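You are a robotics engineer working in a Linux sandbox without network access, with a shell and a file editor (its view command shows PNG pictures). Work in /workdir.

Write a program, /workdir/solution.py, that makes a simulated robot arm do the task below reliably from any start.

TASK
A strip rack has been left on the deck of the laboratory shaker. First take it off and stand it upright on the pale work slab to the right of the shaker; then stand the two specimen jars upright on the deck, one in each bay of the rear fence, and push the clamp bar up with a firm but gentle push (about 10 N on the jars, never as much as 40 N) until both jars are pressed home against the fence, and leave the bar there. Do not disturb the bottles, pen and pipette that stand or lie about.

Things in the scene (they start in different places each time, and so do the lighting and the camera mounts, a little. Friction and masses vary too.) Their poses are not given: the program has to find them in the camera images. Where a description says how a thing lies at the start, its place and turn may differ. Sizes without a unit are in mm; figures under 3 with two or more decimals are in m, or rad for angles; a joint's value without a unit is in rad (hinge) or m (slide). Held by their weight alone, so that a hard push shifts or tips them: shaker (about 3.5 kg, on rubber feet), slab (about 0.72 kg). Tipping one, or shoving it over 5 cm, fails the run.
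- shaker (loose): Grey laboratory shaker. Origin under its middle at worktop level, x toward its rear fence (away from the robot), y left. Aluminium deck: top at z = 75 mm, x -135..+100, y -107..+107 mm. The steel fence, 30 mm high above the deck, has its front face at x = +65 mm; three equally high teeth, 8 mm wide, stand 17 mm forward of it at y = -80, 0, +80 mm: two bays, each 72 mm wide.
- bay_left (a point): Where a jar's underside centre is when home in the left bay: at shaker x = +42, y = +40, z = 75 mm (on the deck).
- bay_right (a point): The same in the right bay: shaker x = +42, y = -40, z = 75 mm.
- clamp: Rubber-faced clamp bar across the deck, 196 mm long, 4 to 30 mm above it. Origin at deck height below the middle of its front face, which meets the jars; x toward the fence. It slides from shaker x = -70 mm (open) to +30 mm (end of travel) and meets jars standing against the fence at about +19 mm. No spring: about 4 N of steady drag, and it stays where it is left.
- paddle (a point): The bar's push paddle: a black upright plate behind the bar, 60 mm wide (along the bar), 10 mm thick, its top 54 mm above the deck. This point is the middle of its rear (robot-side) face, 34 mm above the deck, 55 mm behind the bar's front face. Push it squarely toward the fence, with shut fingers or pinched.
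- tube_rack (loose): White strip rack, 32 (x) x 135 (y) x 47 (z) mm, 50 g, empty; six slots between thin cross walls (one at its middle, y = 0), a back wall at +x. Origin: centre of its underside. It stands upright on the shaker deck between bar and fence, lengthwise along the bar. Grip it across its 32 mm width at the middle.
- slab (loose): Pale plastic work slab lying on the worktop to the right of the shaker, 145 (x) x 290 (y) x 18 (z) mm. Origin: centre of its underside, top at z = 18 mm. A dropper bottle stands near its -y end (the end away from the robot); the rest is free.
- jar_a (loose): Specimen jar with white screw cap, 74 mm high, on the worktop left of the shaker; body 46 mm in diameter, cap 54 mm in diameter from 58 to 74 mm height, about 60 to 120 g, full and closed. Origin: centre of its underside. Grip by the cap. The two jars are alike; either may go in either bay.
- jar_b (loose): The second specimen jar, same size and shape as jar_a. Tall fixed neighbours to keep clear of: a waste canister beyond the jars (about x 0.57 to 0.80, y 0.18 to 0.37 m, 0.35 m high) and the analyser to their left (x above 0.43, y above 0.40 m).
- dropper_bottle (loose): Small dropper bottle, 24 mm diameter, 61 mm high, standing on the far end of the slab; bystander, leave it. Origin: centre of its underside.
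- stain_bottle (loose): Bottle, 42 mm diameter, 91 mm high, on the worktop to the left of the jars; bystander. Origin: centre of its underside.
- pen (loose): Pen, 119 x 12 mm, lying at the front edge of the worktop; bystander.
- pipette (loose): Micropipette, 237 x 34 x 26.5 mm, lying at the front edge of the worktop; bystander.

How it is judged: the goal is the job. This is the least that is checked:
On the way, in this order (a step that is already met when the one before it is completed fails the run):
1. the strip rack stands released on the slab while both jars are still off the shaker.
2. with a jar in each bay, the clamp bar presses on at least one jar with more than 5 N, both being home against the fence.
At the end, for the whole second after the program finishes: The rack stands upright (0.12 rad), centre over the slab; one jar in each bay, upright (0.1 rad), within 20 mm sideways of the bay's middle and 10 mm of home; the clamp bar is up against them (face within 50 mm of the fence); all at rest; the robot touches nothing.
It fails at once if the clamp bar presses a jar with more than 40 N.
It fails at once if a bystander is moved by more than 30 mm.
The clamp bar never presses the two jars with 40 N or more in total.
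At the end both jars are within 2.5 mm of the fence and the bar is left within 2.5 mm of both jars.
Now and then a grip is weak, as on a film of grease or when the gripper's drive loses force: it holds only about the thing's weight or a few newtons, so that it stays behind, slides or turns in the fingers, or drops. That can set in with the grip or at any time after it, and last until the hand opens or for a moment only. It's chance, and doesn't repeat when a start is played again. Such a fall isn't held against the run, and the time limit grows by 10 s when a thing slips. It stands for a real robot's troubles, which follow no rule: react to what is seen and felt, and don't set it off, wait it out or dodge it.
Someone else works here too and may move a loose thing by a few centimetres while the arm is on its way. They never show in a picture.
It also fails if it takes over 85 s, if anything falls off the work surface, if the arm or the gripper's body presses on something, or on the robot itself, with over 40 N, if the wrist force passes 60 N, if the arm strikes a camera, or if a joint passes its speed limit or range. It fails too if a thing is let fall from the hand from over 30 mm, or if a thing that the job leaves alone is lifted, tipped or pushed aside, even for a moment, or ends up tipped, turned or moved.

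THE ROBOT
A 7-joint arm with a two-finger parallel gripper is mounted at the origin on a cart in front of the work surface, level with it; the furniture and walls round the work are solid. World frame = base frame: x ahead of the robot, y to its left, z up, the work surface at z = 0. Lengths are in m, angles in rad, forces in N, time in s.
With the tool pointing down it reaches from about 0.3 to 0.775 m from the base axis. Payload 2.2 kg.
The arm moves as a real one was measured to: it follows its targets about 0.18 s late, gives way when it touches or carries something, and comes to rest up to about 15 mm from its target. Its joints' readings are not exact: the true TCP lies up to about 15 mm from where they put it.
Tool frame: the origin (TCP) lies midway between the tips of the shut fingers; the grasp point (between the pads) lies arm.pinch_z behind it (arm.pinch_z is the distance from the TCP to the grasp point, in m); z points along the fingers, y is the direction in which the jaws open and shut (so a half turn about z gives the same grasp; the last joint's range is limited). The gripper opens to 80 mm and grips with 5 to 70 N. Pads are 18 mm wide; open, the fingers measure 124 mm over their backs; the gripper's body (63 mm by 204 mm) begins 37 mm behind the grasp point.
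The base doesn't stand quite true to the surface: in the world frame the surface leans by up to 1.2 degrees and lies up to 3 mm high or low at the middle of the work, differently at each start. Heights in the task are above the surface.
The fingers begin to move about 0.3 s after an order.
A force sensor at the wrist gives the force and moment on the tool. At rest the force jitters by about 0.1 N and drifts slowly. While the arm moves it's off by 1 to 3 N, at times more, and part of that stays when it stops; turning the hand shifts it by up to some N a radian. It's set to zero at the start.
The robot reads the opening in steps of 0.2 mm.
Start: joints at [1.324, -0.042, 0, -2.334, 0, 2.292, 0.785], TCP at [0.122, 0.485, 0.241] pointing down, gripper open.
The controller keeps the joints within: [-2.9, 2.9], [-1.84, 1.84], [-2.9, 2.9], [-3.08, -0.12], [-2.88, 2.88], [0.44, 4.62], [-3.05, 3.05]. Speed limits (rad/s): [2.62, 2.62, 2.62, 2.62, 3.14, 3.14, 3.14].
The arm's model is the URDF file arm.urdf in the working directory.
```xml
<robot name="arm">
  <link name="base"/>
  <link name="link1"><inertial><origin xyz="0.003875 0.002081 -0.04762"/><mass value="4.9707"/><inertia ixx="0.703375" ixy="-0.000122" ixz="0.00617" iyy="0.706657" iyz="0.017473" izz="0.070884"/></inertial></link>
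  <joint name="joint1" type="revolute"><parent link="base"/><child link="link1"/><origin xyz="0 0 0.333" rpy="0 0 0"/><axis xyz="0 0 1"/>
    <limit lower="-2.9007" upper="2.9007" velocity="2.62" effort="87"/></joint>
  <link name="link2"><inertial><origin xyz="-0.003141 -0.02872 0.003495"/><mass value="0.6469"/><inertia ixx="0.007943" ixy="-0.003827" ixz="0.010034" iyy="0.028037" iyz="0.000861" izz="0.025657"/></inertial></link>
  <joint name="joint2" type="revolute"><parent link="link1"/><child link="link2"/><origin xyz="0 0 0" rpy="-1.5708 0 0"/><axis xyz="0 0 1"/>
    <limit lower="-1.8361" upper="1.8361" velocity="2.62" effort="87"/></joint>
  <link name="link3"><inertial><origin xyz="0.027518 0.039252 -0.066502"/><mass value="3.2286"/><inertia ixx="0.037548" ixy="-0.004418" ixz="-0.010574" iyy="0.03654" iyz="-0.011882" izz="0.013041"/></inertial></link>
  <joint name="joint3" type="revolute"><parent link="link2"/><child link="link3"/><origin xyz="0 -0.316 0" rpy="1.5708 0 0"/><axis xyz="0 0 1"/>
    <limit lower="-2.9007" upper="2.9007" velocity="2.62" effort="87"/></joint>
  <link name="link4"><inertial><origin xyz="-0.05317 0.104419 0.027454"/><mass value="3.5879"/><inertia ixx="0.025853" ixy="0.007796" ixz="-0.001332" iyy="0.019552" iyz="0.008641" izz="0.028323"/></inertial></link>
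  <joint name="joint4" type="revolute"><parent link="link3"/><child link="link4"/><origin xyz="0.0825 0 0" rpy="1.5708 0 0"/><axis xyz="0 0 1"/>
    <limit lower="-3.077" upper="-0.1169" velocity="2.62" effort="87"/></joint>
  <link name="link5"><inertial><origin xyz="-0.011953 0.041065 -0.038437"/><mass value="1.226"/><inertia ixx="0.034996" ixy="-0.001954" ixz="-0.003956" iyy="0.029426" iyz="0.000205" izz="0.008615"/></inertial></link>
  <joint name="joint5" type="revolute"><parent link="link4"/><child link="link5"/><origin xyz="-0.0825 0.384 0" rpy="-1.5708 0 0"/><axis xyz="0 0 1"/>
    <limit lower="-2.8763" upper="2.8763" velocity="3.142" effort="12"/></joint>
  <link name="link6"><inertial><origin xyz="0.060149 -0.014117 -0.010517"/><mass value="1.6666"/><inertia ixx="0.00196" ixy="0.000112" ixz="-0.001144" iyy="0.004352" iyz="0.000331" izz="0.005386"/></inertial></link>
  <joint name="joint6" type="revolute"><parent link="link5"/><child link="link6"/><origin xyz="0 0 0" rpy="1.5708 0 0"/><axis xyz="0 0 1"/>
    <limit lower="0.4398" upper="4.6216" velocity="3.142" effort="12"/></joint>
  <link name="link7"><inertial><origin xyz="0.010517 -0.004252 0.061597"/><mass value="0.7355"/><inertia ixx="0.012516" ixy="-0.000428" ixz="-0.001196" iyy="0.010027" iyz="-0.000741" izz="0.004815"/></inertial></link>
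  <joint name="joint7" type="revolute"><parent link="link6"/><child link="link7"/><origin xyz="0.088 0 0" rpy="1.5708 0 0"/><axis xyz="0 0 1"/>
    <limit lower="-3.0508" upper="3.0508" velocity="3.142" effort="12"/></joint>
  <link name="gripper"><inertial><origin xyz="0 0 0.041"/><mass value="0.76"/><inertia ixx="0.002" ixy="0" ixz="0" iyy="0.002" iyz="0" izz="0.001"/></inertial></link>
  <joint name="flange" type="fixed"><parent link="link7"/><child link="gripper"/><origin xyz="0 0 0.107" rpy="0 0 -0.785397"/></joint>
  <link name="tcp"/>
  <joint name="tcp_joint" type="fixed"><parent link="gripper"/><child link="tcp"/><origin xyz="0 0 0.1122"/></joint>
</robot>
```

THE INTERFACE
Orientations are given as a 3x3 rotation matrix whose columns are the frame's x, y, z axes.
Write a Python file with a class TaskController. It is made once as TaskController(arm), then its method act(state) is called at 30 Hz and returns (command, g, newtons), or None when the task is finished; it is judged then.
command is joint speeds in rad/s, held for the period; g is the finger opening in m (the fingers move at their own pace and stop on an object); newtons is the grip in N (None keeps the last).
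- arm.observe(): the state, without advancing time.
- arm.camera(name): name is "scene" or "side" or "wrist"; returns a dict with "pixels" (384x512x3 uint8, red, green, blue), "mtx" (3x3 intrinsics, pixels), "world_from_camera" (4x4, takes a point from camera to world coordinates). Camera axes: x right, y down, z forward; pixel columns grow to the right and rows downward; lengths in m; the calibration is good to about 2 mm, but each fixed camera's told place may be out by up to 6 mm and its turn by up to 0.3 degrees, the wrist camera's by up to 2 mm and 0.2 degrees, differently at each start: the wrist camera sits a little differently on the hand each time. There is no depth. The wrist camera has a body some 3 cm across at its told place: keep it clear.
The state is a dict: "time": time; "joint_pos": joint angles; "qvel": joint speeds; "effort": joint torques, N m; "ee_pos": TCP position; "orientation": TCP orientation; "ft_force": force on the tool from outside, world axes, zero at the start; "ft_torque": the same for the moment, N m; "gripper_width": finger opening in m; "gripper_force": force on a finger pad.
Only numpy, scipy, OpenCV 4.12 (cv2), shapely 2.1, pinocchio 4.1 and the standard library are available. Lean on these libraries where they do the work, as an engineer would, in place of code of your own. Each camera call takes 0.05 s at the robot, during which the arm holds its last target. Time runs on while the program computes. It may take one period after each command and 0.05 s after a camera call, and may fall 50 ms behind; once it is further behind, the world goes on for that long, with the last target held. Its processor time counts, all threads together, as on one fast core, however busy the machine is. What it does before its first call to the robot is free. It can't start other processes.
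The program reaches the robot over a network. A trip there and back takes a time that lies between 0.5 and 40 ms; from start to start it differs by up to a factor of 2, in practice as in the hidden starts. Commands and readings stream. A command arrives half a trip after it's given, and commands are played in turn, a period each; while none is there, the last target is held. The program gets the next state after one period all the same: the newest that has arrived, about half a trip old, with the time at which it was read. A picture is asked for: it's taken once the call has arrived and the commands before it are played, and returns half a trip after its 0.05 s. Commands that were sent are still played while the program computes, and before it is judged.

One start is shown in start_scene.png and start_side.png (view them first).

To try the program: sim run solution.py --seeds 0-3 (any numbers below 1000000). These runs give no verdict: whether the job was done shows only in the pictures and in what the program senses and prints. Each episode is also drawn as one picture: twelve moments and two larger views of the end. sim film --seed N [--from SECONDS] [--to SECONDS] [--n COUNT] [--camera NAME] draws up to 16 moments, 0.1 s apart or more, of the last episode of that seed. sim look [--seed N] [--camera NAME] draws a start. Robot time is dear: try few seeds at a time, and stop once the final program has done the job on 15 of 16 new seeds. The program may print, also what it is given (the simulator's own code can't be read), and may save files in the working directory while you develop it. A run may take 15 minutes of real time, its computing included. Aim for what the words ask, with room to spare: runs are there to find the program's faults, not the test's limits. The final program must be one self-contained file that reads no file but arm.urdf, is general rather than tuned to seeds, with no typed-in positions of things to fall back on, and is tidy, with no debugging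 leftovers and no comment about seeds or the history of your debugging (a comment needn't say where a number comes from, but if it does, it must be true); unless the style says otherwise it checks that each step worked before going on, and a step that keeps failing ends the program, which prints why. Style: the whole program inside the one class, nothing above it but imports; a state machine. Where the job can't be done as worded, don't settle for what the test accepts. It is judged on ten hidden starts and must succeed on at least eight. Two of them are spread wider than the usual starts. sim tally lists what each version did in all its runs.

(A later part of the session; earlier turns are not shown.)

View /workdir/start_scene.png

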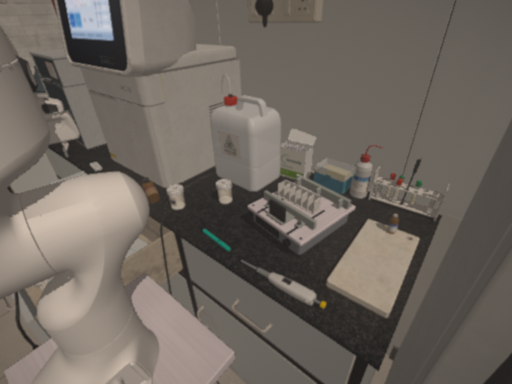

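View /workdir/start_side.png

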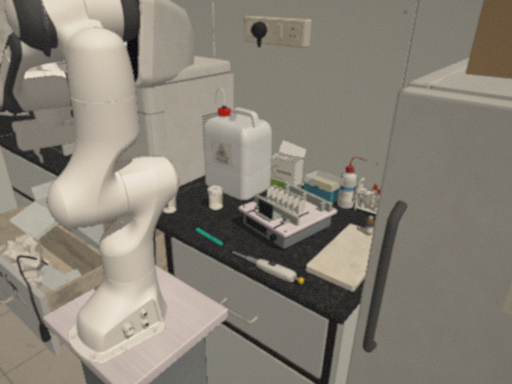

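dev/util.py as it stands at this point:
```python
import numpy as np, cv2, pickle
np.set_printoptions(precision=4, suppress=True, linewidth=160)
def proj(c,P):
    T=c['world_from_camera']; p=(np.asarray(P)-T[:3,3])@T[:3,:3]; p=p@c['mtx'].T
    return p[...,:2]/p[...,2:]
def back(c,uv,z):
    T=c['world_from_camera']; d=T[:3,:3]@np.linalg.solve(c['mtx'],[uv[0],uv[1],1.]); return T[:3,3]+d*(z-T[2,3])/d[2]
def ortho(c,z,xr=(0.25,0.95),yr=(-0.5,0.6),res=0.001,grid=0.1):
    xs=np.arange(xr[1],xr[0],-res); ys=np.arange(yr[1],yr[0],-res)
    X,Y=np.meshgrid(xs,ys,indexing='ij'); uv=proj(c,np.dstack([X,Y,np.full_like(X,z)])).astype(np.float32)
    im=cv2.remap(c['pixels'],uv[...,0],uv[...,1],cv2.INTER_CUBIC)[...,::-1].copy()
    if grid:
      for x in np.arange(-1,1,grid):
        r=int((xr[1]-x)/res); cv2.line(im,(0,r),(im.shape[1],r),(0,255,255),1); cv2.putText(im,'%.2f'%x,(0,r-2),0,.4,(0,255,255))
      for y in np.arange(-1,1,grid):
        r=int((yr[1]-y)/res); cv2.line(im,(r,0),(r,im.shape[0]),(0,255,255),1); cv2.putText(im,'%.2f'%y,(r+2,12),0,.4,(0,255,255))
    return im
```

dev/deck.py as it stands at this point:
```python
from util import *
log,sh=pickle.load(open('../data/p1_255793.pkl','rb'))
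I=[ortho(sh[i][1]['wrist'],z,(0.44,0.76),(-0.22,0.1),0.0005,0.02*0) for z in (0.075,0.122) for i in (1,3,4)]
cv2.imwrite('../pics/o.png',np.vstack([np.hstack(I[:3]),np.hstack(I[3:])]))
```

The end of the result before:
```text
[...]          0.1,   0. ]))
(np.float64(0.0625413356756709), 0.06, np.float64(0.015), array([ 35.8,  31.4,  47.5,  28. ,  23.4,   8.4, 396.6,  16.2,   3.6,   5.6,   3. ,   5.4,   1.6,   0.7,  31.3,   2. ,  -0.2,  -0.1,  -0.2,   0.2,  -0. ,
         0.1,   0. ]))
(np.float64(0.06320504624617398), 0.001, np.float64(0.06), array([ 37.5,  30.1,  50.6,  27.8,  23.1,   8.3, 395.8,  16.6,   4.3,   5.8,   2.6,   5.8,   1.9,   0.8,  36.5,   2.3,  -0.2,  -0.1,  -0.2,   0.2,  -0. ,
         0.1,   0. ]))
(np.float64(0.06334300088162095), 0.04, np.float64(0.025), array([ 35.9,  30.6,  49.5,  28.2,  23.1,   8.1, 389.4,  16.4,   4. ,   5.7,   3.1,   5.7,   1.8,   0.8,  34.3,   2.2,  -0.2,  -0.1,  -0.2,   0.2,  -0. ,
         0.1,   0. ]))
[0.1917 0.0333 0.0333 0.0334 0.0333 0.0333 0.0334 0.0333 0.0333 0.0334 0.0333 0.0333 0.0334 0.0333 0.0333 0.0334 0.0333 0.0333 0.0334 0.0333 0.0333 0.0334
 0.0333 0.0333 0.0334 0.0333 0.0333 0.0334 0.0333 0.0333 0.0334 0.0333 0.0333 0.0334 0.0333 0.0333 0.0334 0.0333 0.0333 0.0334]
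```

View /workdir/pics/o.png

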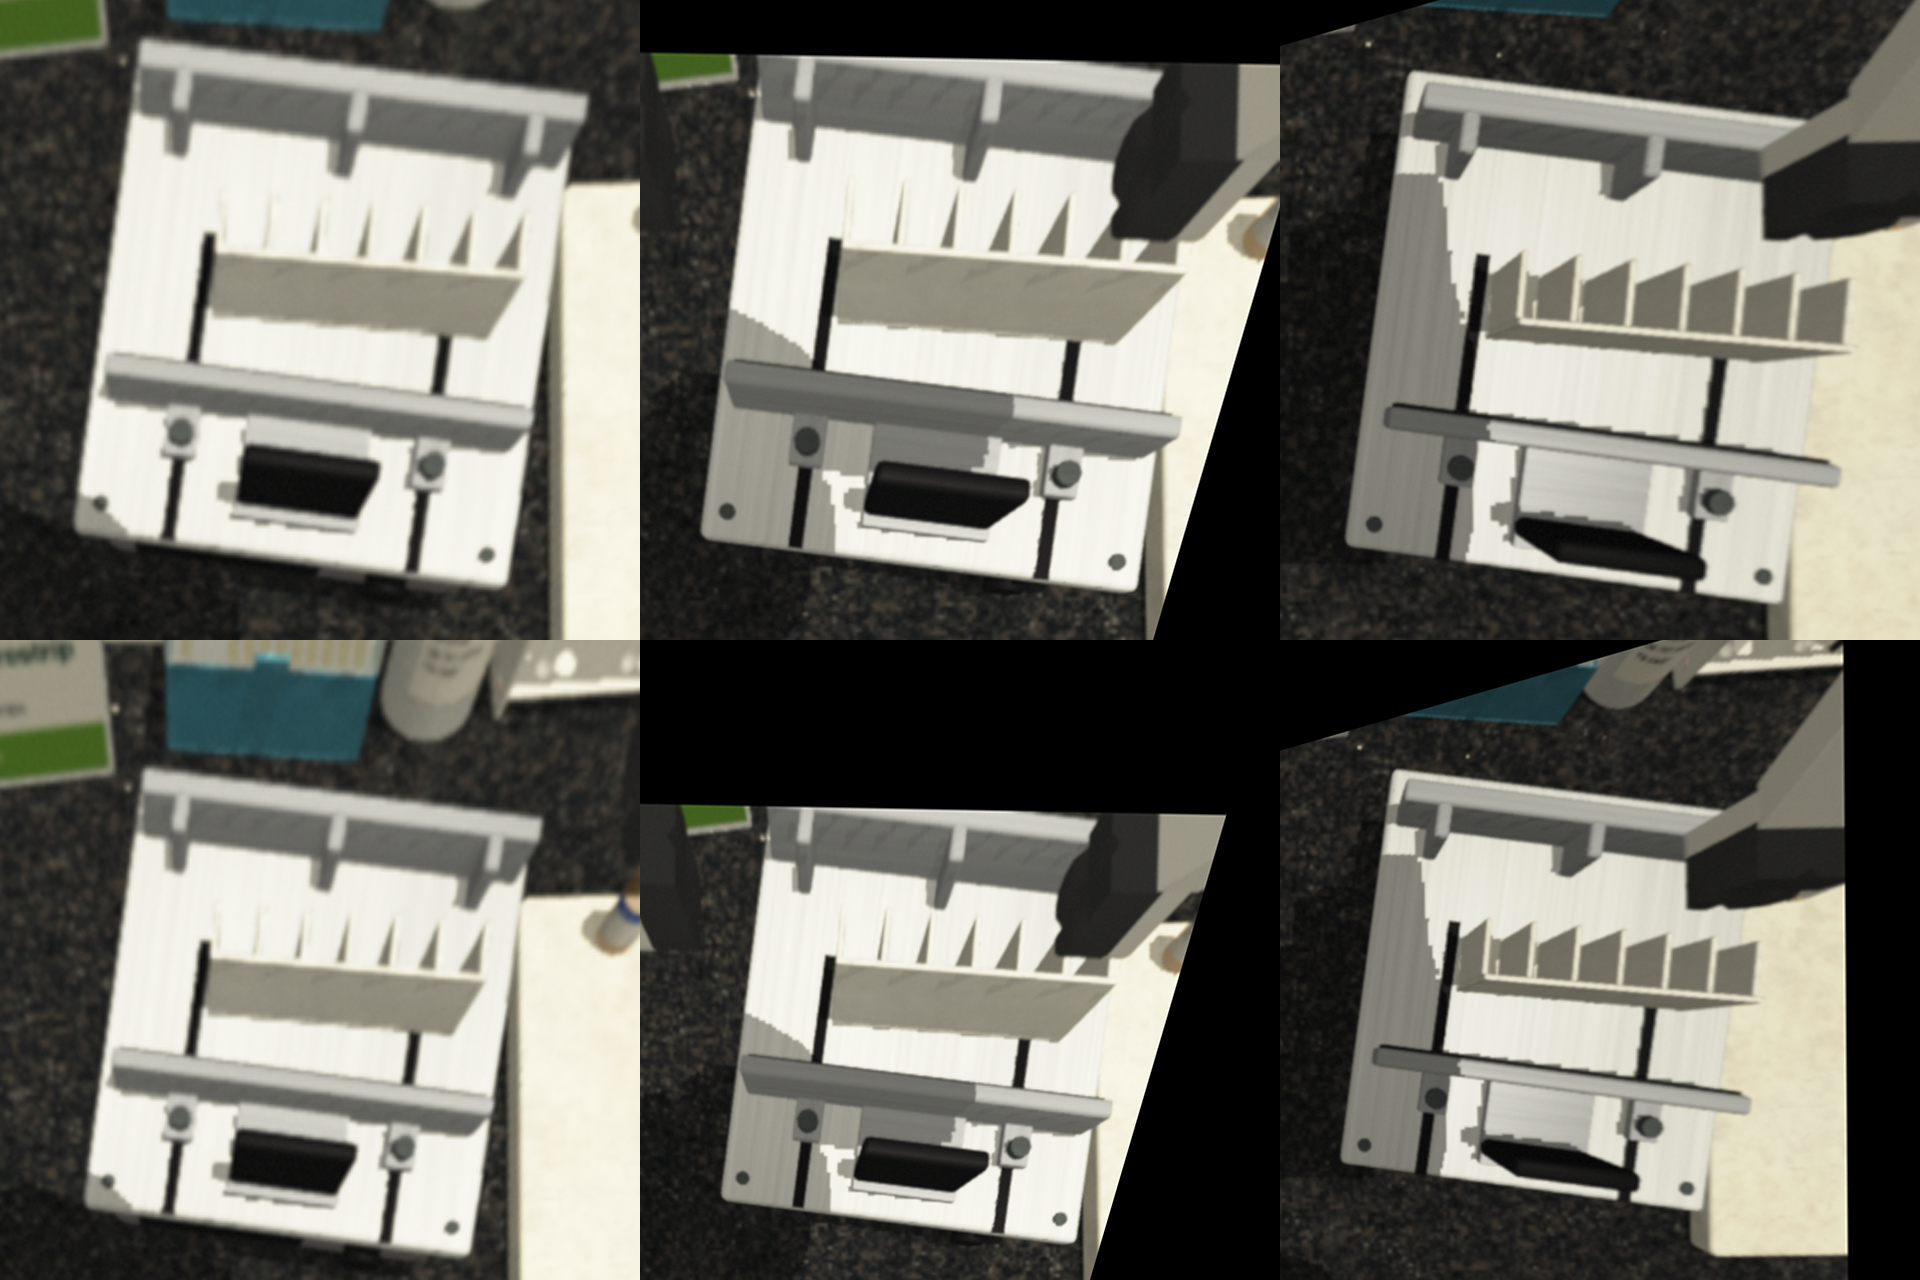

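```bash
cd /workdir/dev; cat > armsim.py <<'E'
from util import *
import pinocchio as pin, itertools
m=pin.buildModelFromUrdf('../arm.urdf'); d=m.createData(); f=m.getFrameId('tcp'); fl=m.getFrameId('gripper')
KQ=np.array([40,30,50,25,35,25,10.]); DQ=np.array([4,6,5,5,3,2,1.]); KX=np.array([400]*3+[15.]*3); DX=np.array([37]*3+[2.]*3)
FR=np.array([.85,1.16,.8,1.15,.6,.5,.5]); ARM=np.array([.15,.2,.15,.1,.08,.08,.04])
def KD(q):
    J=pin.computeFrameJacobian(m,d,q,fl,pin.LOCAL_WORLD_ALIGNED); return np.diag(KQ)+J.T*KX@J, np.diag(DQ)+J.T*DX@J
def fk(q): pin.framesForwardKinematics(m,d,q); return d.oMf[f].copy()
def Rz(y): c,n=np.cos(y),np.sin(y); return np.array([[c,n,0],[n,-c,0],[0,0,-1.]])
def ik(x,q):
    q=q.copy()
    for i in range(3):
        M=fk(q); e=np.r_[x[:3]-M.translation,pin.log3(Rz(x[3])@M.rotation.T)]
        J=pin.computeFrameJacobian(m,d,q,f,pin.LOCAL_WORLD_ALIGNED); q+=np.linalg.solve(np.vstack([J,np.eye(7)[2]]),np.r_[e,-q[2]])
    return q
class Plant:
    def __init__(s,q,fs,bias,lag): s.q=q.copy(); s.v=np.zeros(7); s.t=q.copy(); s.f=q.copy(); s.buf=[q.copy()]*lag; s.fr=FR*fs; s.b=bias; s.lam=np.zeros(7)
    def step(s,u):
        h=1/240
        for i in range(8):
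            s.t=s.t+u*h; s.buf.append(s.t); s.f+= (s.buf.pop(0)-s.f)*h/0.04
            K,D=KD(s.q); M=pin.crba(m,d,s.q)+np.diag(ARM); c=pin.nonLinearEffects(m,d,s.q,s.v).copy()-pin.computeGeneralizedGravity(m,d,s.q)
            A=np.linalg.inv(M+h*D); v=A@(M@s.v+h*(K@(s.f-s.q)-c-s.b-0.2*s.v))+A@s.lam
            for it in range(6):
                for j in range(7):
                    l=min(max(s.lam[j]-v[j]/A[j,j],-s.fr[j]*h),s.fr[j]*h); v+=A[:,j]*(l-s.lam[j]); s.lam[j]=l
            s.v=v; s.q=s.q+v*h
def trial(ki,kf,ff,kp,fs=1,lag=7,dl=3,dead=0.0005,mv=1):
    q=np.array([1.324,-0.042,0,-2.334,0,2.292,0.785]); P=Plant(q,fs,np.array([-.44,-1.04,-.4,1.3,0,.15,0]),lag)
    x=np.r_[fk(q).translation,1.324]; H=[q]*5; sent=q.copy(); ti=np.zeros(7); s=np.zeros(7); out=[]
    for b,T in (([.45,.02,.5,3.14],2.5),([.55,0,.22,1.57],1.6),([.56,.01,.15,1.7],.8),([.563,.008,.15,1.7],.4),([.56,.01,.1,1.7],.7),([.56,.01,.16,1.7],.7),([.5,-.28,.16,1.57],1.4),([.5,-.28,.06,1.57],1)):
        a=x.copy(); n=int(T*30); E=[]
        for i in range(1,n+31):
            u=min(1,i/n); x=a+(b-a)*u**3*(10-15*u+6*u*u); q=ik(x,q)
            e=H[-dl]-P.q
            v=(q-H[-1])*30; ac=(q-2*H[-1]+H[-2])*900; H=H[1:]+[q]
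            K,D=KD(q); M=pin.crba(m,d,q)+np.diag(ARM)
            ti+=ki/30*K@e/(1+(abs(v).max()/mv)**2)
            ed=e-np.clip(e,-dead,dead)
            s=np.clip(s+(v/0.001+kf*ed)/30,-1,1)
            tg=q+kp*e+np.linalg.solve(K,M@ac+D@v+ff*FR*s+ti)
            uu=np.clip((tg-sent)*30,-2.4,2.4); sent+=uu/30; P.step(uu)
            E.append(np.linalg.norm(fk(P.q).translation-fk(H[-dl]).translation)*1000)
        out.append([max(E),E[n+3],E[n+8],E[n+14],E[-1]])
    return np.array(out)
if __name__=='__main__':
    from multiprocessing import Pool
    def job(p):
        r=[trial(*p,fs=fs,lag=lag) for fs,lag in ((1,7),(.75,11),(1.3,5))]
        return p,np.mean(r,(0,1)),np.max(r,(0,1))
    R=Pool(4).map(job,list(itertools.product((1,2,3),(0,300,1000),(.7,.9),(0,.5,1.))))
    for p,a,b in sorted(R,key=lambda r:r[1][1:4].sum())[:22]: print(p,a.round(1),b.round(1))
E
time OMP_NUM_THREADS=1 python3 armsim.py
```

```text
(1, 1000, 0.9, 1.0) [3.  1.5 1.1 1.1 0.8] [5.5 2.6 2.1 2.7 2.1]
(3, 1000, 0.9, 1.0) [3.2 1.6 1.  1.2 0.9] [4.9 4.2 1.9 3.8 2.7]
(2, 1000, 0.9, 1.0) [3.2 1.7 1.1 1.2 0.9] [5.8 3.5 2.2 3.9 2.2]
(2, 300, 0.9, 1.0) [3.4 1.7 1.2 1.  0.8] [6.5 3.3 3.  1.8 1.6]
(2, 1000, 0.7, 1.0) [3.4 1.7 1.2 1.  0.7] [5.4 3.4 3.  2.2 2.1]
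(1, 300, 0.9, 1.0) [3.1 1.6 1.3 1.2 0.9] [5.8 2.8 2.8 2.  1.6]
(2, 300, 0.7, 1.0) [3.4 1.7 1.2 1.1 0.9] [5.5 3.5 3.6 2.2 2. ]
(1, 1000, 0.7, 1.0) [3.2 1.7 1.3 1.1 0.9] [5.4 3.1 2.7 2.3 2.3]
(3, 300, 0.9, 1.0) [3.8 1.8 1.2 1.1 0.9] [6.5 4.1 3.2 2.6 1.8]
(3, 1000, 0.7, 1.0) [3.6 1.8 1.3 1.1 0.8] [5.8 4.1 3.2 3.2 2.1]
(2, 0, 0.7, 1.0) [3.7 1.8 1.2 1.2 1. ] [6.8 3.8 3.7 3.2 2.4]
(1, 0, 0.9, 1.0) [3.4 1.7 1.3 1.3 1.2] [7.  3.3 3.  2.7 2.7]
(1, 300, 0.7, 1.0) [3.2 1.7 1.3 1.3 1.1] [5.4 3.1 2.9 2.5 2.3]
(2, 0, 0.9, 1.0) [3.8 1.9 1.3 1.2 1.1] [8.  4.6 3.4 2.9 2.4]
(1, 0, 0.7, 1.0) [3.3 1.7 1.4 1.3 1.1] [5.4 3.1 2.8 2.6 2.6]
(3, 300, 0.7, 1.0) [3.8 1.9 1.3 1.1 0.8] [6.1 4.2 3.9 2.2 1.7]
(1, 1000, 0.9, 0.5) [3.1 1.8 1.4 1.2 1.1] [5.5 3.7 2.7 2.4 2.5]
(2, 1000, 0.9, 0.5) [3.3 1.9 1.4 1.1 0.8] [5.9 3.7 3.3 3.3 3. ]
(3, 0, 0.9, 1.0) [4.3 1.9 1.3 1.3 1.1] [8.5 4.8 4.  2.8 2.1]
(3, 0, 0.7, 1.0) [4.1 2.1 1.3 1.2 1.1] [7.2 4.5 4.2 2.1 2. ]
(2, 1000, 0.7, 0.5) [3.5 2.  1.5 1.1 0.7] [6.  3.7 3.2 2.8 1.9]
(3, 1000, 0.7, 0.5) [3.7 2.1 1.4 1.2 0.7] [6.4 3.9 2.9 2.6 1.8]

real	0m34.185s
user	2m1.044s
sys	0m0.110s
```

```bash
cd /workdir/dev; cat > geo.py <<'E'
from util import *
log,sh=pickle.load(open('../data/p1_255793.pkl','rb'))
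def crop(i,u0,v0,w,h,k):
    im=cv2.resize(sh[i][1]['wrist']['pixels'][v0:v0+h,u0:u0+w,::-1],None,fx=k,fy=k,interpolation=cv2.INTER_CUBIC)
    for u in range(0,w,20): cv2.putText(im,str(u+u0),(int((u+.5)*k),10),0,.35,(0,0,255)); cv2.line(im,(int((u+.5)*k),0),(int((u+.5)*k),20),(0,0,255))
    for v in range(0,h,20): cv2.putText(im,str(v+v0),(0,int((v+.5)*k)),0,.35,(0,0,255)); cv2.line(im,(0,int((v+.5)*k)),(20,int((v+.5)*k)),(0,0,255))
    return im
cv2.imwrite('../pics/o.png',np.hstack([crop(5,270,164,150,220,5),crop(4,265,144,110,220,5),crop(6,355,0,130,220,5)]))
E
python3 geo.py
```

View /workdir/pics/o.png

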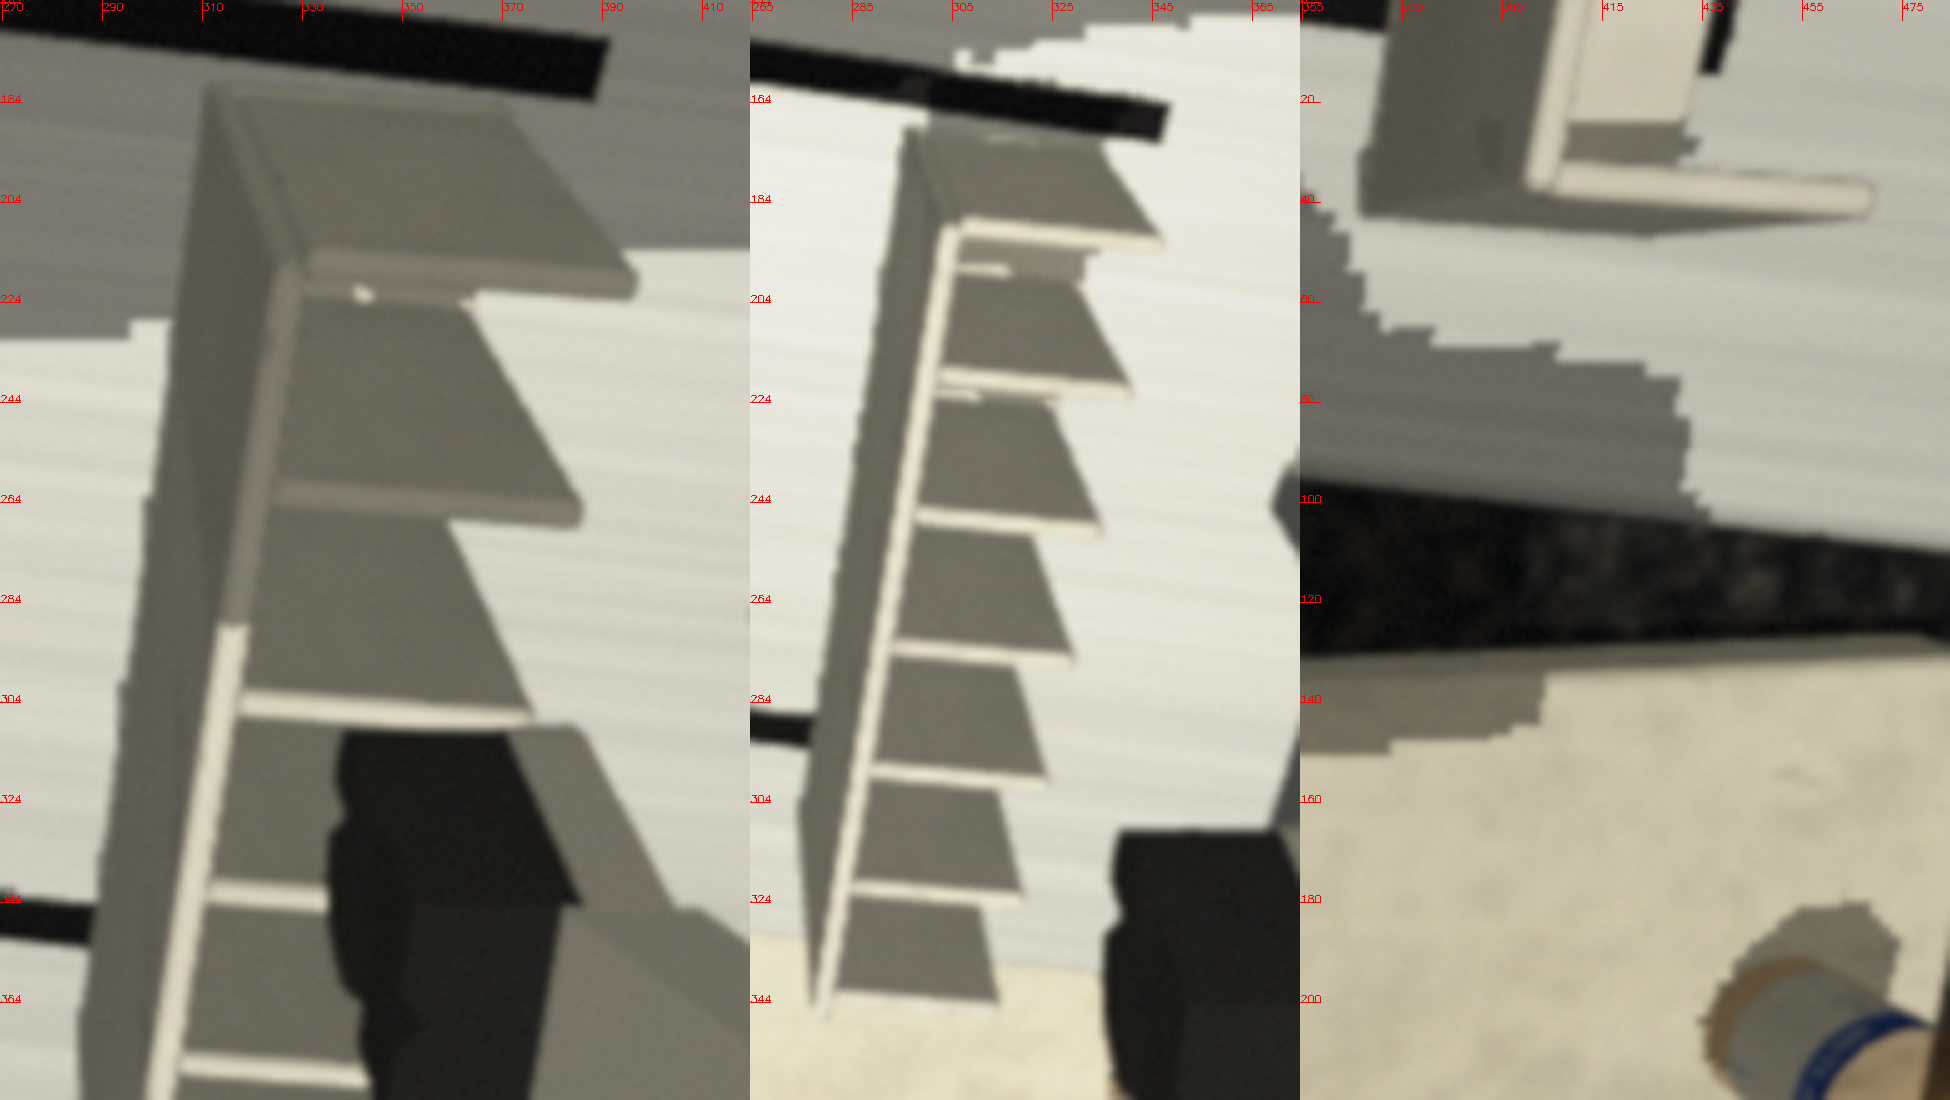

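```bash
cd /workdir/dev; cat > vis_part.py <<'E'
    # ------------------------------------------------------------------ shapes

    @staticmethod
    def _box(x, y, z, albedo, tracked=True):
        """A box from its (low, high) extents in mm."""
        span = np.array([x, y, z]) / 1000
        return SimpleNamespace(round=False, centre=span.mean(1), half=np.ptp(span, axis=1) / 2,
                               albedo=albedo, tracked=tracked)

    @classmethod
    def _cylinder(cls, radius, z, albedo):
        """A cylinder about the z axis, sizes in mm."""
        part = cls._box((-radius, radius), (-radius, radius), z, albedo)
        part.round = True
        return part

    @classmethod
    def _make_shapes(cls):
        """Each thing as boxes and cylinders in its own frame, with a rough brightness."""
        box, cylinder = cls._box, cls._cylinder
        jar = [cylinder(23, (0, 58), 0.8), cylinder(27, (58, 74), 0.9)]
        return {
            "shaker": [box((-135, 100), (-107, 107), (70, 75), 0.9),
                       box((-135, 100), (-107, 107), (0, 70), 0.8, tracked=False),
                       box((65, 77), (-100, 100), (75, 105), 0.7),
                       *(box((48, 65), (y - 4, y + 4), (75, 105), 0.7) for y in (-80, 0, 80)),
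                       *(box((-134, 18), (y - 3.5, y + 3.5), (74, 75.2), 0.05) for y in (-62, 62))],
            "clamp": [box((-12, 0), (-98, 98), (4, 30), 0.7),
                      box((-55, -45), (-30, 30), (8, 54), 0.03),
                      *(box((-32, -12), (y - 8, y + 8), (0, 12), 0.8, tracked=False) for y in (-62, 62))],
            "rack": [box((13.5, 16), (-67.5, 67.5), (0, 47), 0.9),
                     box((-16, 16), (-67.5, 67.5), (0, 2.5), 0.9),
                     *(box((-16, 16), (y - 1.2, y + 1.2), (0, 47), 0.9) for y in np.linspace(-66.3, 66.3, 7))],
            "slab": [box((-72.5, 72.5), (-145, 145), (0, 18), 0.9)],
            "jar_a": jar,
            "jar_b": jar,
        }

    # ------------------------------------------------------------------ vision

    @staticmethod
    def _frame(position, yaw=0.0):
        return pin.SE3(pin.rpy.rpyToMatrix(0.0, 0.0, yaw), np.array(position, float))

    @staticmethod
    def _heading(pose):
        return np.arctan2(pose.rotation[1, 0], pose.rotation[0, 0])

    @staticmethod
    def _at(pose, points):
        return np.asarray(points, float) @ pose.rotation.T + pose.translation

    def _take_picture(self):
        """Take a wrist picture; the vision methods all work on the latest one."""
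        shot = self.arm.camera("wrist")
        now = self.arm.observe()
        grey = cv2.cvtColor(shot["pixels"], cv2.COLOR_RGB2GRAY).astype(np.float32)
        grey = cv2.GaussianBlur(grey, (0, 0), 0.6)
        level = np.log(grey + self.DARK)
        slope, angle = cv2.cartToPolar(cv2.Sobel(level, -1, 1, 0, scale=1 / 8), cv2.Sobel(level, -1, 0, 1, scale=1 / 8))
        camera = np.asarray(shot["world_from_camera"])
        gap = 500 * now["gripper_width"]
        fingers = [self._box((-12, 12), (side * (gap - 2), side * (gap + back)), z, np.nan)
                   for side in (-1, 1) for back, z in ((19, (-20, 2)), (32, (-60, -15)))]
        self.view = SimpleNamespace(
            grey=grey, eye=camera[:3, 3], matrix=shot["mtx"] @ camera[:3, :3].T, focal=shot["mtx"][0, 0],
            strength=(255 * slope ** 2 / (slope ** 2 + 0.04 ** 2)).astype(np.uint8),
            direction=(angle * (255.9 / (2 * np.pi))).astype(np.uint8), responses=None,
            hand=pin.SE3(np.array(now["orientation"]), np.array(now["ee_pos"])), fingers=fingers)

    def _project(self, points):
        rays = (points - self.view.eye) @ self.view.matrix.T
        return rays[..., :2] / np.maximum(rays[..., 2:], 1e-3)

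    def _trace(self, pixels, scene):
        """Depth and expected brightness at these pixels for a list of (pose, parts)."""
        rays = np.linalg.solve(self.view.matrix, np.c_[pixels, np.ones(len(pixels))].T)
        depth, shade = np.full(len(pixels), np.inf), np.full(len(pixels), self.WORKTOP_SHADE)
        for pose, parts in scene:
            ray, eye, up = pose.rotation.T @ rays + 1e-12, pose.actInv(self.view.eye), pose.rotation[2]
            inverse = 1 / ray
            for part in parts:
                start = eye - part.centre
                middle, reach = -start[:, None] * inverse, part.half[:, None] * abs(inverse)
                if part.round:
                    square = ray[0] ** 2 + ray[1] ** 2
                    middle[:2] = -(start[:2] @ ray[:2]) / square
                    root = middle[0] ** 2 - (start[:2] @ start[:2] - part.half[0] ** 2) / square
                    reach[:2] = np.sign(root) * np.sqrt(abs(root))
                near = middle - reach
                enter = near.max(0)
                hit = np.flatnonzero((enter < (middle + reach).min(0)) & (enter > 0) & (enter < depth))
                face = near[:, hit].argmax(0)
                light = -np.sign(ray[face, hit]) * up[face]
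                if part.round:
                    radial = (start[:2, None] + enter[hit] * ray[:2, hit]) / part.half[0]
                    light = np.where(face == 2, light, up[:2] @ radial)
                depth[hit], shade[hit] = enter[hit], part.albedo * (0.5 + 0.5 * np.maximum(light, 0))
        return depth, shade

    @staticmethod
    def _outline(part, eye, spacing):
        """Points along a part's edges and silhouette, each with its tangent."""
        rows = []
        if part.round:
            radius, half = part.half[0], part.half[2]
            turn = np.arange(0, 2 * np.pi, 0.6 * spacing / radius)
            cos, sin, one = np.cos(turn), np.sin(turn), np.ones_like(turn)
            graze = np.arccos(min(1, radius / (np.hypot(*eye[:2]) + 1e-9)))
            for side in (-1, 1):
                rows.append(np.c_[radius * cos, radius * sin, side * half * one, -sin, cos, 0 * one])
                angle = np.arctan2(eye[1], eye[0]) + side * graze
                rows.append([[radius * np.cos(angle), radius * np.sin(angle), z, 0, 0, 1]
                             for z in np.arange(-0.8 * half, half, spacing)])
        else:
            for axis in np.flatnonzero(part.half > 0.003):
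                count = int(2 * part.half[axis] / spacing) + 1
                along = (2 * np.arange(count) + 1) / count - 1
                corners = np.stack(np.meshgrid(along, (-1, 1), (-1, 1)), -1).reshape(-1, 3)
                rows.append(np.c_[np.roll(corners, axis, 1) * part.half, np.tile(np.eye(3)[axis], (4 * count, 1))])
        return np.vstack(rows) + np.r_[part.centre, 0, 0, 0]

    def _visible_edges(self, name, pose):
        """Points of a thing that should show as edges, and the picture direction to their bright side."""
        eye = pose.actInv(self.view.eye)
        spacing = np.clip(0.016 * np.linalg.norm(eye), 0.004, 0.008)
        outline = np.vstack([self._outline(part, eye, spacing) for part in self.shapes[name] if part.tracked])
        world = self._at(pose, outline[:, :3])
        pixels = self._project(world)
        inside = np.all((pixels > 3) & (pixels < np.array(self.view.grey.shape[::-1]) - 4), 1)
        outline, world, pixels = outline[inside], world[inside], pixels[inside]
        tangent = self._project(world + 1e-4 * outline[:, 3:] @ pose.rotation.T) - pixels
        normal = tangent[:, ::-1] * (1, -1) / (np.linalg.norm(tangent, axis=1, keepdims=True) + 1e-12)
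        scene = [(place, self.shapes[other]) for other, place in {**self.poses, name: pose}.items()]
        scene.append((self.view.hand, self.view.fingers))
        depth, shade = self._trace(np.vstack([pixels, pixels + normal, pixels - normal]), scene)
        depth, shade = depth.reshape(3, -1), shade.reshape(3, -1)
        contrast = np.log((shade[1] + 0.1) / (shade[2] + 0.1))
        keep = (abs(contrast) > 0.45) & (depth[0] > (world - self.view.eye) @ self.view.matrix[2] - 0.001)
        return outline[keep, :3], normal[keep] * np.sign(contrast[keep, None])

    def _edge_offsets(self, pixels, normal, reach):
        """Distance along each normal to the likeliest dark-to-bright step, and a weight for it."""
        steps = np.arange(-reach - 1, reach + 1.1, 0.5)
        probes = (pixels[:, None] + steps[:, None] * normal[:, None]).astype(np.float32)
        grey = cv2.remap(self.view.grey, probes, None, cv2.INTER_CUBIC, borderMode=cv2.BORDER_REPLICATE)
        slope = grey[:, 2:] - grey[:, :-2]
        before, here, after, steps = slope[:, :-2], slope[:, 1:-1], slope[:, 2:], steps[2:-2]
        contrast = np.where((here >= before) & (here > after), np.maximum(here, 0), 0) / (grey[:, 2:-2] + self.DARK)
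        best = np.arange(len(pixels)), (np.sqrt(contrast) * np.exp(-(steps / reach) ** 2)).argmax(1)
        vertex = (before - after)[best] / np.minimum((before - 2 * here + after)[best], -1e-6)
        return steps[best[1]] + 0.25 * np.clip(vertex, -1, 1), np.clip((contrast[best] - 0.01) / 0.04, 0, 1)

    def _refine(self, name, pose, slack=SLACK_STANDING):
        """Fit a pose to the picture. Returns the share of expected edges that are there, and the pose."""
        moved, stiffness = np.zeros(6), 1 / np.square(slack)
        for index, reach in enumerate((6, 5, 3, 2, 2)):
            if index in (0, 2):
                points, normal = self._visible_edges(name, pose)
                if len(points) < 15:
                    return 0.0, pose
                centre = points.mean(0)
            world, pivot = self._at(pose, points), self._at(pose, centre)
            pixels = self._project(world)
            offset, weight = self._edge_offsets(pixels, normal, reach)
            gradient = ((self._project(world + 1e-5 * np.eye(3)[:, None]) - pixels) * normal).sum(2).T / 1e-5
            jacobian = np.c_[gradient, np.cross(world - pivot, gradient)]
            step = np.zeros(6)
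            for scale in (reach, reach / 2, reach / 3):
                weighted = jacobian.T * (0.3 * weight / (1 + ((offset - jacobian @ step) / scale) ** 2) ** 2)
                step = np.linalg.solve(weighted @ jacobian + np.diag(stiffness), weighted @ offset - stiffness * moved)
            turn = pin.exp3(step[3:])
            pose = pin.SE3(turn, pivot + step[:3] - turn @ pivot) * pose
            moved += step
        return float(np.mean(weight * np.exp(-((offset - jacobian @ step) / 1.5) ** 2))), pose

    def _responses(self):
        """For each of 16 directions, how strong an edge facing that way lies near each pixel."""
        view = self.view
        if view.responses is None:
            angles = 2 * np.pi * (np.arange(256) / 256 - np.arange(16)[:, None] / 16)
            tables = (255 * np.maximum(np.cos(angles), 0) ** 6).astype(np.uint8)
            view.responses = np.stack([
                cv2.blur(cv2.dilate(cv2.multiply(cv2.LUT(view.direction, table), view.strength, scale=1 / 255),
                                    np.ones((3, 3))), (3, 3)) for table in tables])
            view.responses[:, [0, -1]] = view.responses[:, :, [0, -1]] = 40
        return view.responses

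    def _candidates(self, name, guess, shift, turn):
        """The best (score, pose) pairs on a grid of level shifts and turns about a guess."""
        points, normal = self._visible_edges(name, guess)
        if len(points) < 15:
            return []
        some = np.linspace(0, len(points) - 1, min(len(points), 110)).astype(int)
        world, normal = self._at(guess, points[some]), normal[some]
        pivot, responses = world.mean(0), self._responses()
        rows, columns = responses.shape[1:]
        step = 4 * np.linalg.norm(pivot - self.view.eye) / self.view.focal
        line = step * np.arange(-(shift // step), shift // step + 1)
        shifts = np.stack(np.meshgrid(line, line, 0), -1).reshape(-1, 3)
        moves = (self.view.matrix @ shifts.T).astype(np.float32)[:, None]
        turn_step = step / np.linalg.norm((world - pivot)[:, :2], axis=1).max()
        turns = turn_step * np.arange(-(turn // turn_step), turn // turn_step + 1)
        spins = [self._frame(pivot, angle) * self._frame(-pivot) for angle in turns]
        scores = []
        for angle, spin in zip(turns, spins):
            u, v, w = (self.view.matrix @ (self._at(spin, world) - self.view.eye).T).astype(np.float32)[..., None] + moves
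            layer = np.rint((np.arctan2(normal[:, 1], normal[:, 0]) - angle) * 8 / np.pi).astype(np.int32) % 16
            column = np.clip(u / w + 0.5, 0, columns - 1).astype(np.int32)
            row = np.clip(v / w + 0.5, 0, rows - 1).astype(np.int32)
            scores.append(responses.take((layer[:, None] * rows + row) * columns + column).mean(0, dtype=np.float32))
        best, which = np.max(scores, 0), np.argmax(scores, 0)
        peaks = np.flatnonzero(best == cv2.dilate(best.reshape(len(line), -1), np.ones((5, 5))).ravel())
        return [(best[i] / 255, self._frame(shifts[i]) * spins[which[i]] * guess)
                for i in peaks[np.argsort(-best[peaks])[:3]]]

    def _search(self, name, guesses, shift, turn, tries=3):
        """Search round the guesses and refine the likeliest places. Returns the best (score, pose)."""
        coarse = sorted((found for guess in guesses for found in self._candidates(name, guess, shift, turn)),
                        key=itemgetter(0), reverse=True)
        fits = [self._refine(name, pose) for score, pose in coarse[:tries] if score > 0.8 * coarse[0][0]]
        return max(fits, key=itemgetter(0), default=(0.0, None))
E
cat > vt.py <<'E'
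from util import *
import pinocchio as pin, time
from types import SimpleNamespace
from operator import itemgetter
exec("class V:\n    DARK=40.\n    WORKTOP_SHADE=.12\n    SLACK_STANDING=(.05,.05,.008,.015,.015,.3)\n"+open('vis_part.py').read())
class Arm:
    def camera(s,n): return s.c
    def observe(s): return s.o
def draw(v,items,k=2):
    im=cv2.resize(v.arm.c['pixels'][...,::-1],None,fx=k,fy=k,interpolation=cv2.INTER_CUBIC)
    for n,p in items:
        P,N=v._visible_edges(n,p)
        if len(P)==0: continue
        px=v._project(v._at(p,P)); o,w=v._edge_offsets(px,N,2)
        for a,oo,ww in zip(px,o,w): cv2.circle(im,tuple(((a+.5)*k).astype(int)),1,(0,200,0) if ww>.5 and abs(oo)<1.2 else (0,0,255),-1)
    return im
def show(n,r,t): print(n,'%.2f'%r[0],r[1] and (r[1].translation*1000).round(1),r[1] and np.degrees(pin.rpy.matrixToRpy(r[1].rotation)).round(1),'%.0f ms'%((time.process_time()-t)*1000))
if __name__=='__main__':
    cv2.setNumThreads(1)
    log,sh=pickle.load(open('../data/p1_255793.pkl','rb'))
    v=V(); v.arm=Arm(); v.shapes=v._make_shapes(); v.poses={}; I=[]
    def S(n,g,s,t,**k):
        t0=time.process_time(); r=v._search(n,g,s,t,**k); show(n,r,t0)
        if r[0]>.45: v.poses[n]=r[1]
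    for i in range(1,7):
        print(i); v.arm.c=sh[i][1]['wrist']; v.arm.o=sh[i][2]; v._take_picture()
        if i==1:
            S('shaker',[v._frame([.55,0,0])],.15,.6)
            S('slab',[v._frame([.55,-.22,0],1.57)],.12,.5)
            for n in('jar_a','jar_b'): S(n,[v._frame([x,y,0]) for x in (.38,.5) for y in (.18,.3)],.07,0,tries=5)
            S('clamp',[v.poses['shaker']*v._frame([-.07,0,.075])],.03,0)
            S('rack',[v.poses['shaker']*v._frame([-.0,0,.075],a) for a in (0,np.pi)],.045,.3)
        else:
            for n in list(v.poses): S(n,[v.poses[n]],.04,0 if 'jar' in n else .15)
        I.append(draw(v,v.poses.items()))
    cv2.imwrite('../pics/o.png',np.vstack([np.hstack(I[i:i+2]) for i in (0,2,4)]))
E
OMP_NUM_THREADS=1 python3 vt.py
```

View /workdir/pics/o.png

```text
1
shaker 0.70 [612.9 -62.6  11.6] [-0.3 -0.8 -7.8] 172 ms
slab 0.91 [ 558.1 -274.9   12.5] [-0.4  0.7 90.4] 47 ms
jar_a 0.93 [386.  258.   -2.1] [ 0.1 -0.7 -0.3] 14 ms
jar_b 0.88 [487.3 276.4  -2.1] [ 0.1 -0.5 -0. ] 15 ms
clamp 0.83 [553.4 -53.1  81.5] [-0.5 -0.9 -7.8] 7 ms
rack 0.79 [606.4 -73.5  83.1] [  0.5   0.8 174.5] 30 ms
2
shaker 0.00 None None 3 ms
slab 0.00 None None 1 ms
jar_a 0.82 [385.7 269.2   3.1] [ 0.3 -1.1  5.9] 13 ms
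jar_b 0.84 [492.2 290.1  -3.4] [ 0.3 -1.   9.4] 9 ms
clamp 0.00 None None 2 ms
rack 0.00 None None 2 ms
3
shaker 0.57 [611.6 -55.4   9.4] [-0.3 -1.4 -7.5] 31 ms
slab 0.91 [ 522.4 -266.5   11.9] [-0.4  0.8 91.4] 6 ms
jar_a 0.00 None None 1 ms
jar_b 0.00 None None 1 ms
clamp 0.70 [551.1 -47.   80.9] [-0.4 -2.  -7.4] 17 ms
rack 0.70 [605.3 -67.   80.3] [  0.9   0.6 174.2] 19 ms
4
shaker 0.69 [608.7 -56.2   6.9] [-0.4 -0.2 -7.6] 31 ms
slab 0.90 [ 555.7 -267.9   11.7] [-0.4  0.8 90.8] 12 ms
jar_a 0.00 None None 1 ms
jar_b 0.00 None None 1 ms
clamp 0.77 [544.3 -53.9  73.5] [-0.3 -1.3 -8.5] 13 ms
rack 0.82 [600.4 -72.2  74.8] [  1.6  -0.2 174.7] 46 ms
5
shaker 0.66 [608.6 -53.4   7.2] [ 0.  -0.7 -7.4] 64 ms
slab 0.00 None None 2 ms
jar_a 0.00 None None 2 ms
jar_b 0.00 None None 1 ms
clamp 0.78 [541.7 -50.9  75. ] [-0.4 -0.6 -7.5] 26 ms
rack 0.84 [596.9 -91.8  76.4] [  2.1  -0.7 175. ] 57 ms
6
shaker 0.84 [605.8 -56.9  16. ] [ 0.1 -0.7 -7.3] 25 ms
slab 0.88 [ 548.  -270.2    5. ] [-0.   1.  91.2] 28 ms
jar_a 0.00 None None 1 ms
jar_b 0.00 None None 1 ms
clamp 0.00 None None 2 ms
rack 0.87 [592.1 -69.2  75.8] [  1.9  -0.7 176.3] 33 ms
```

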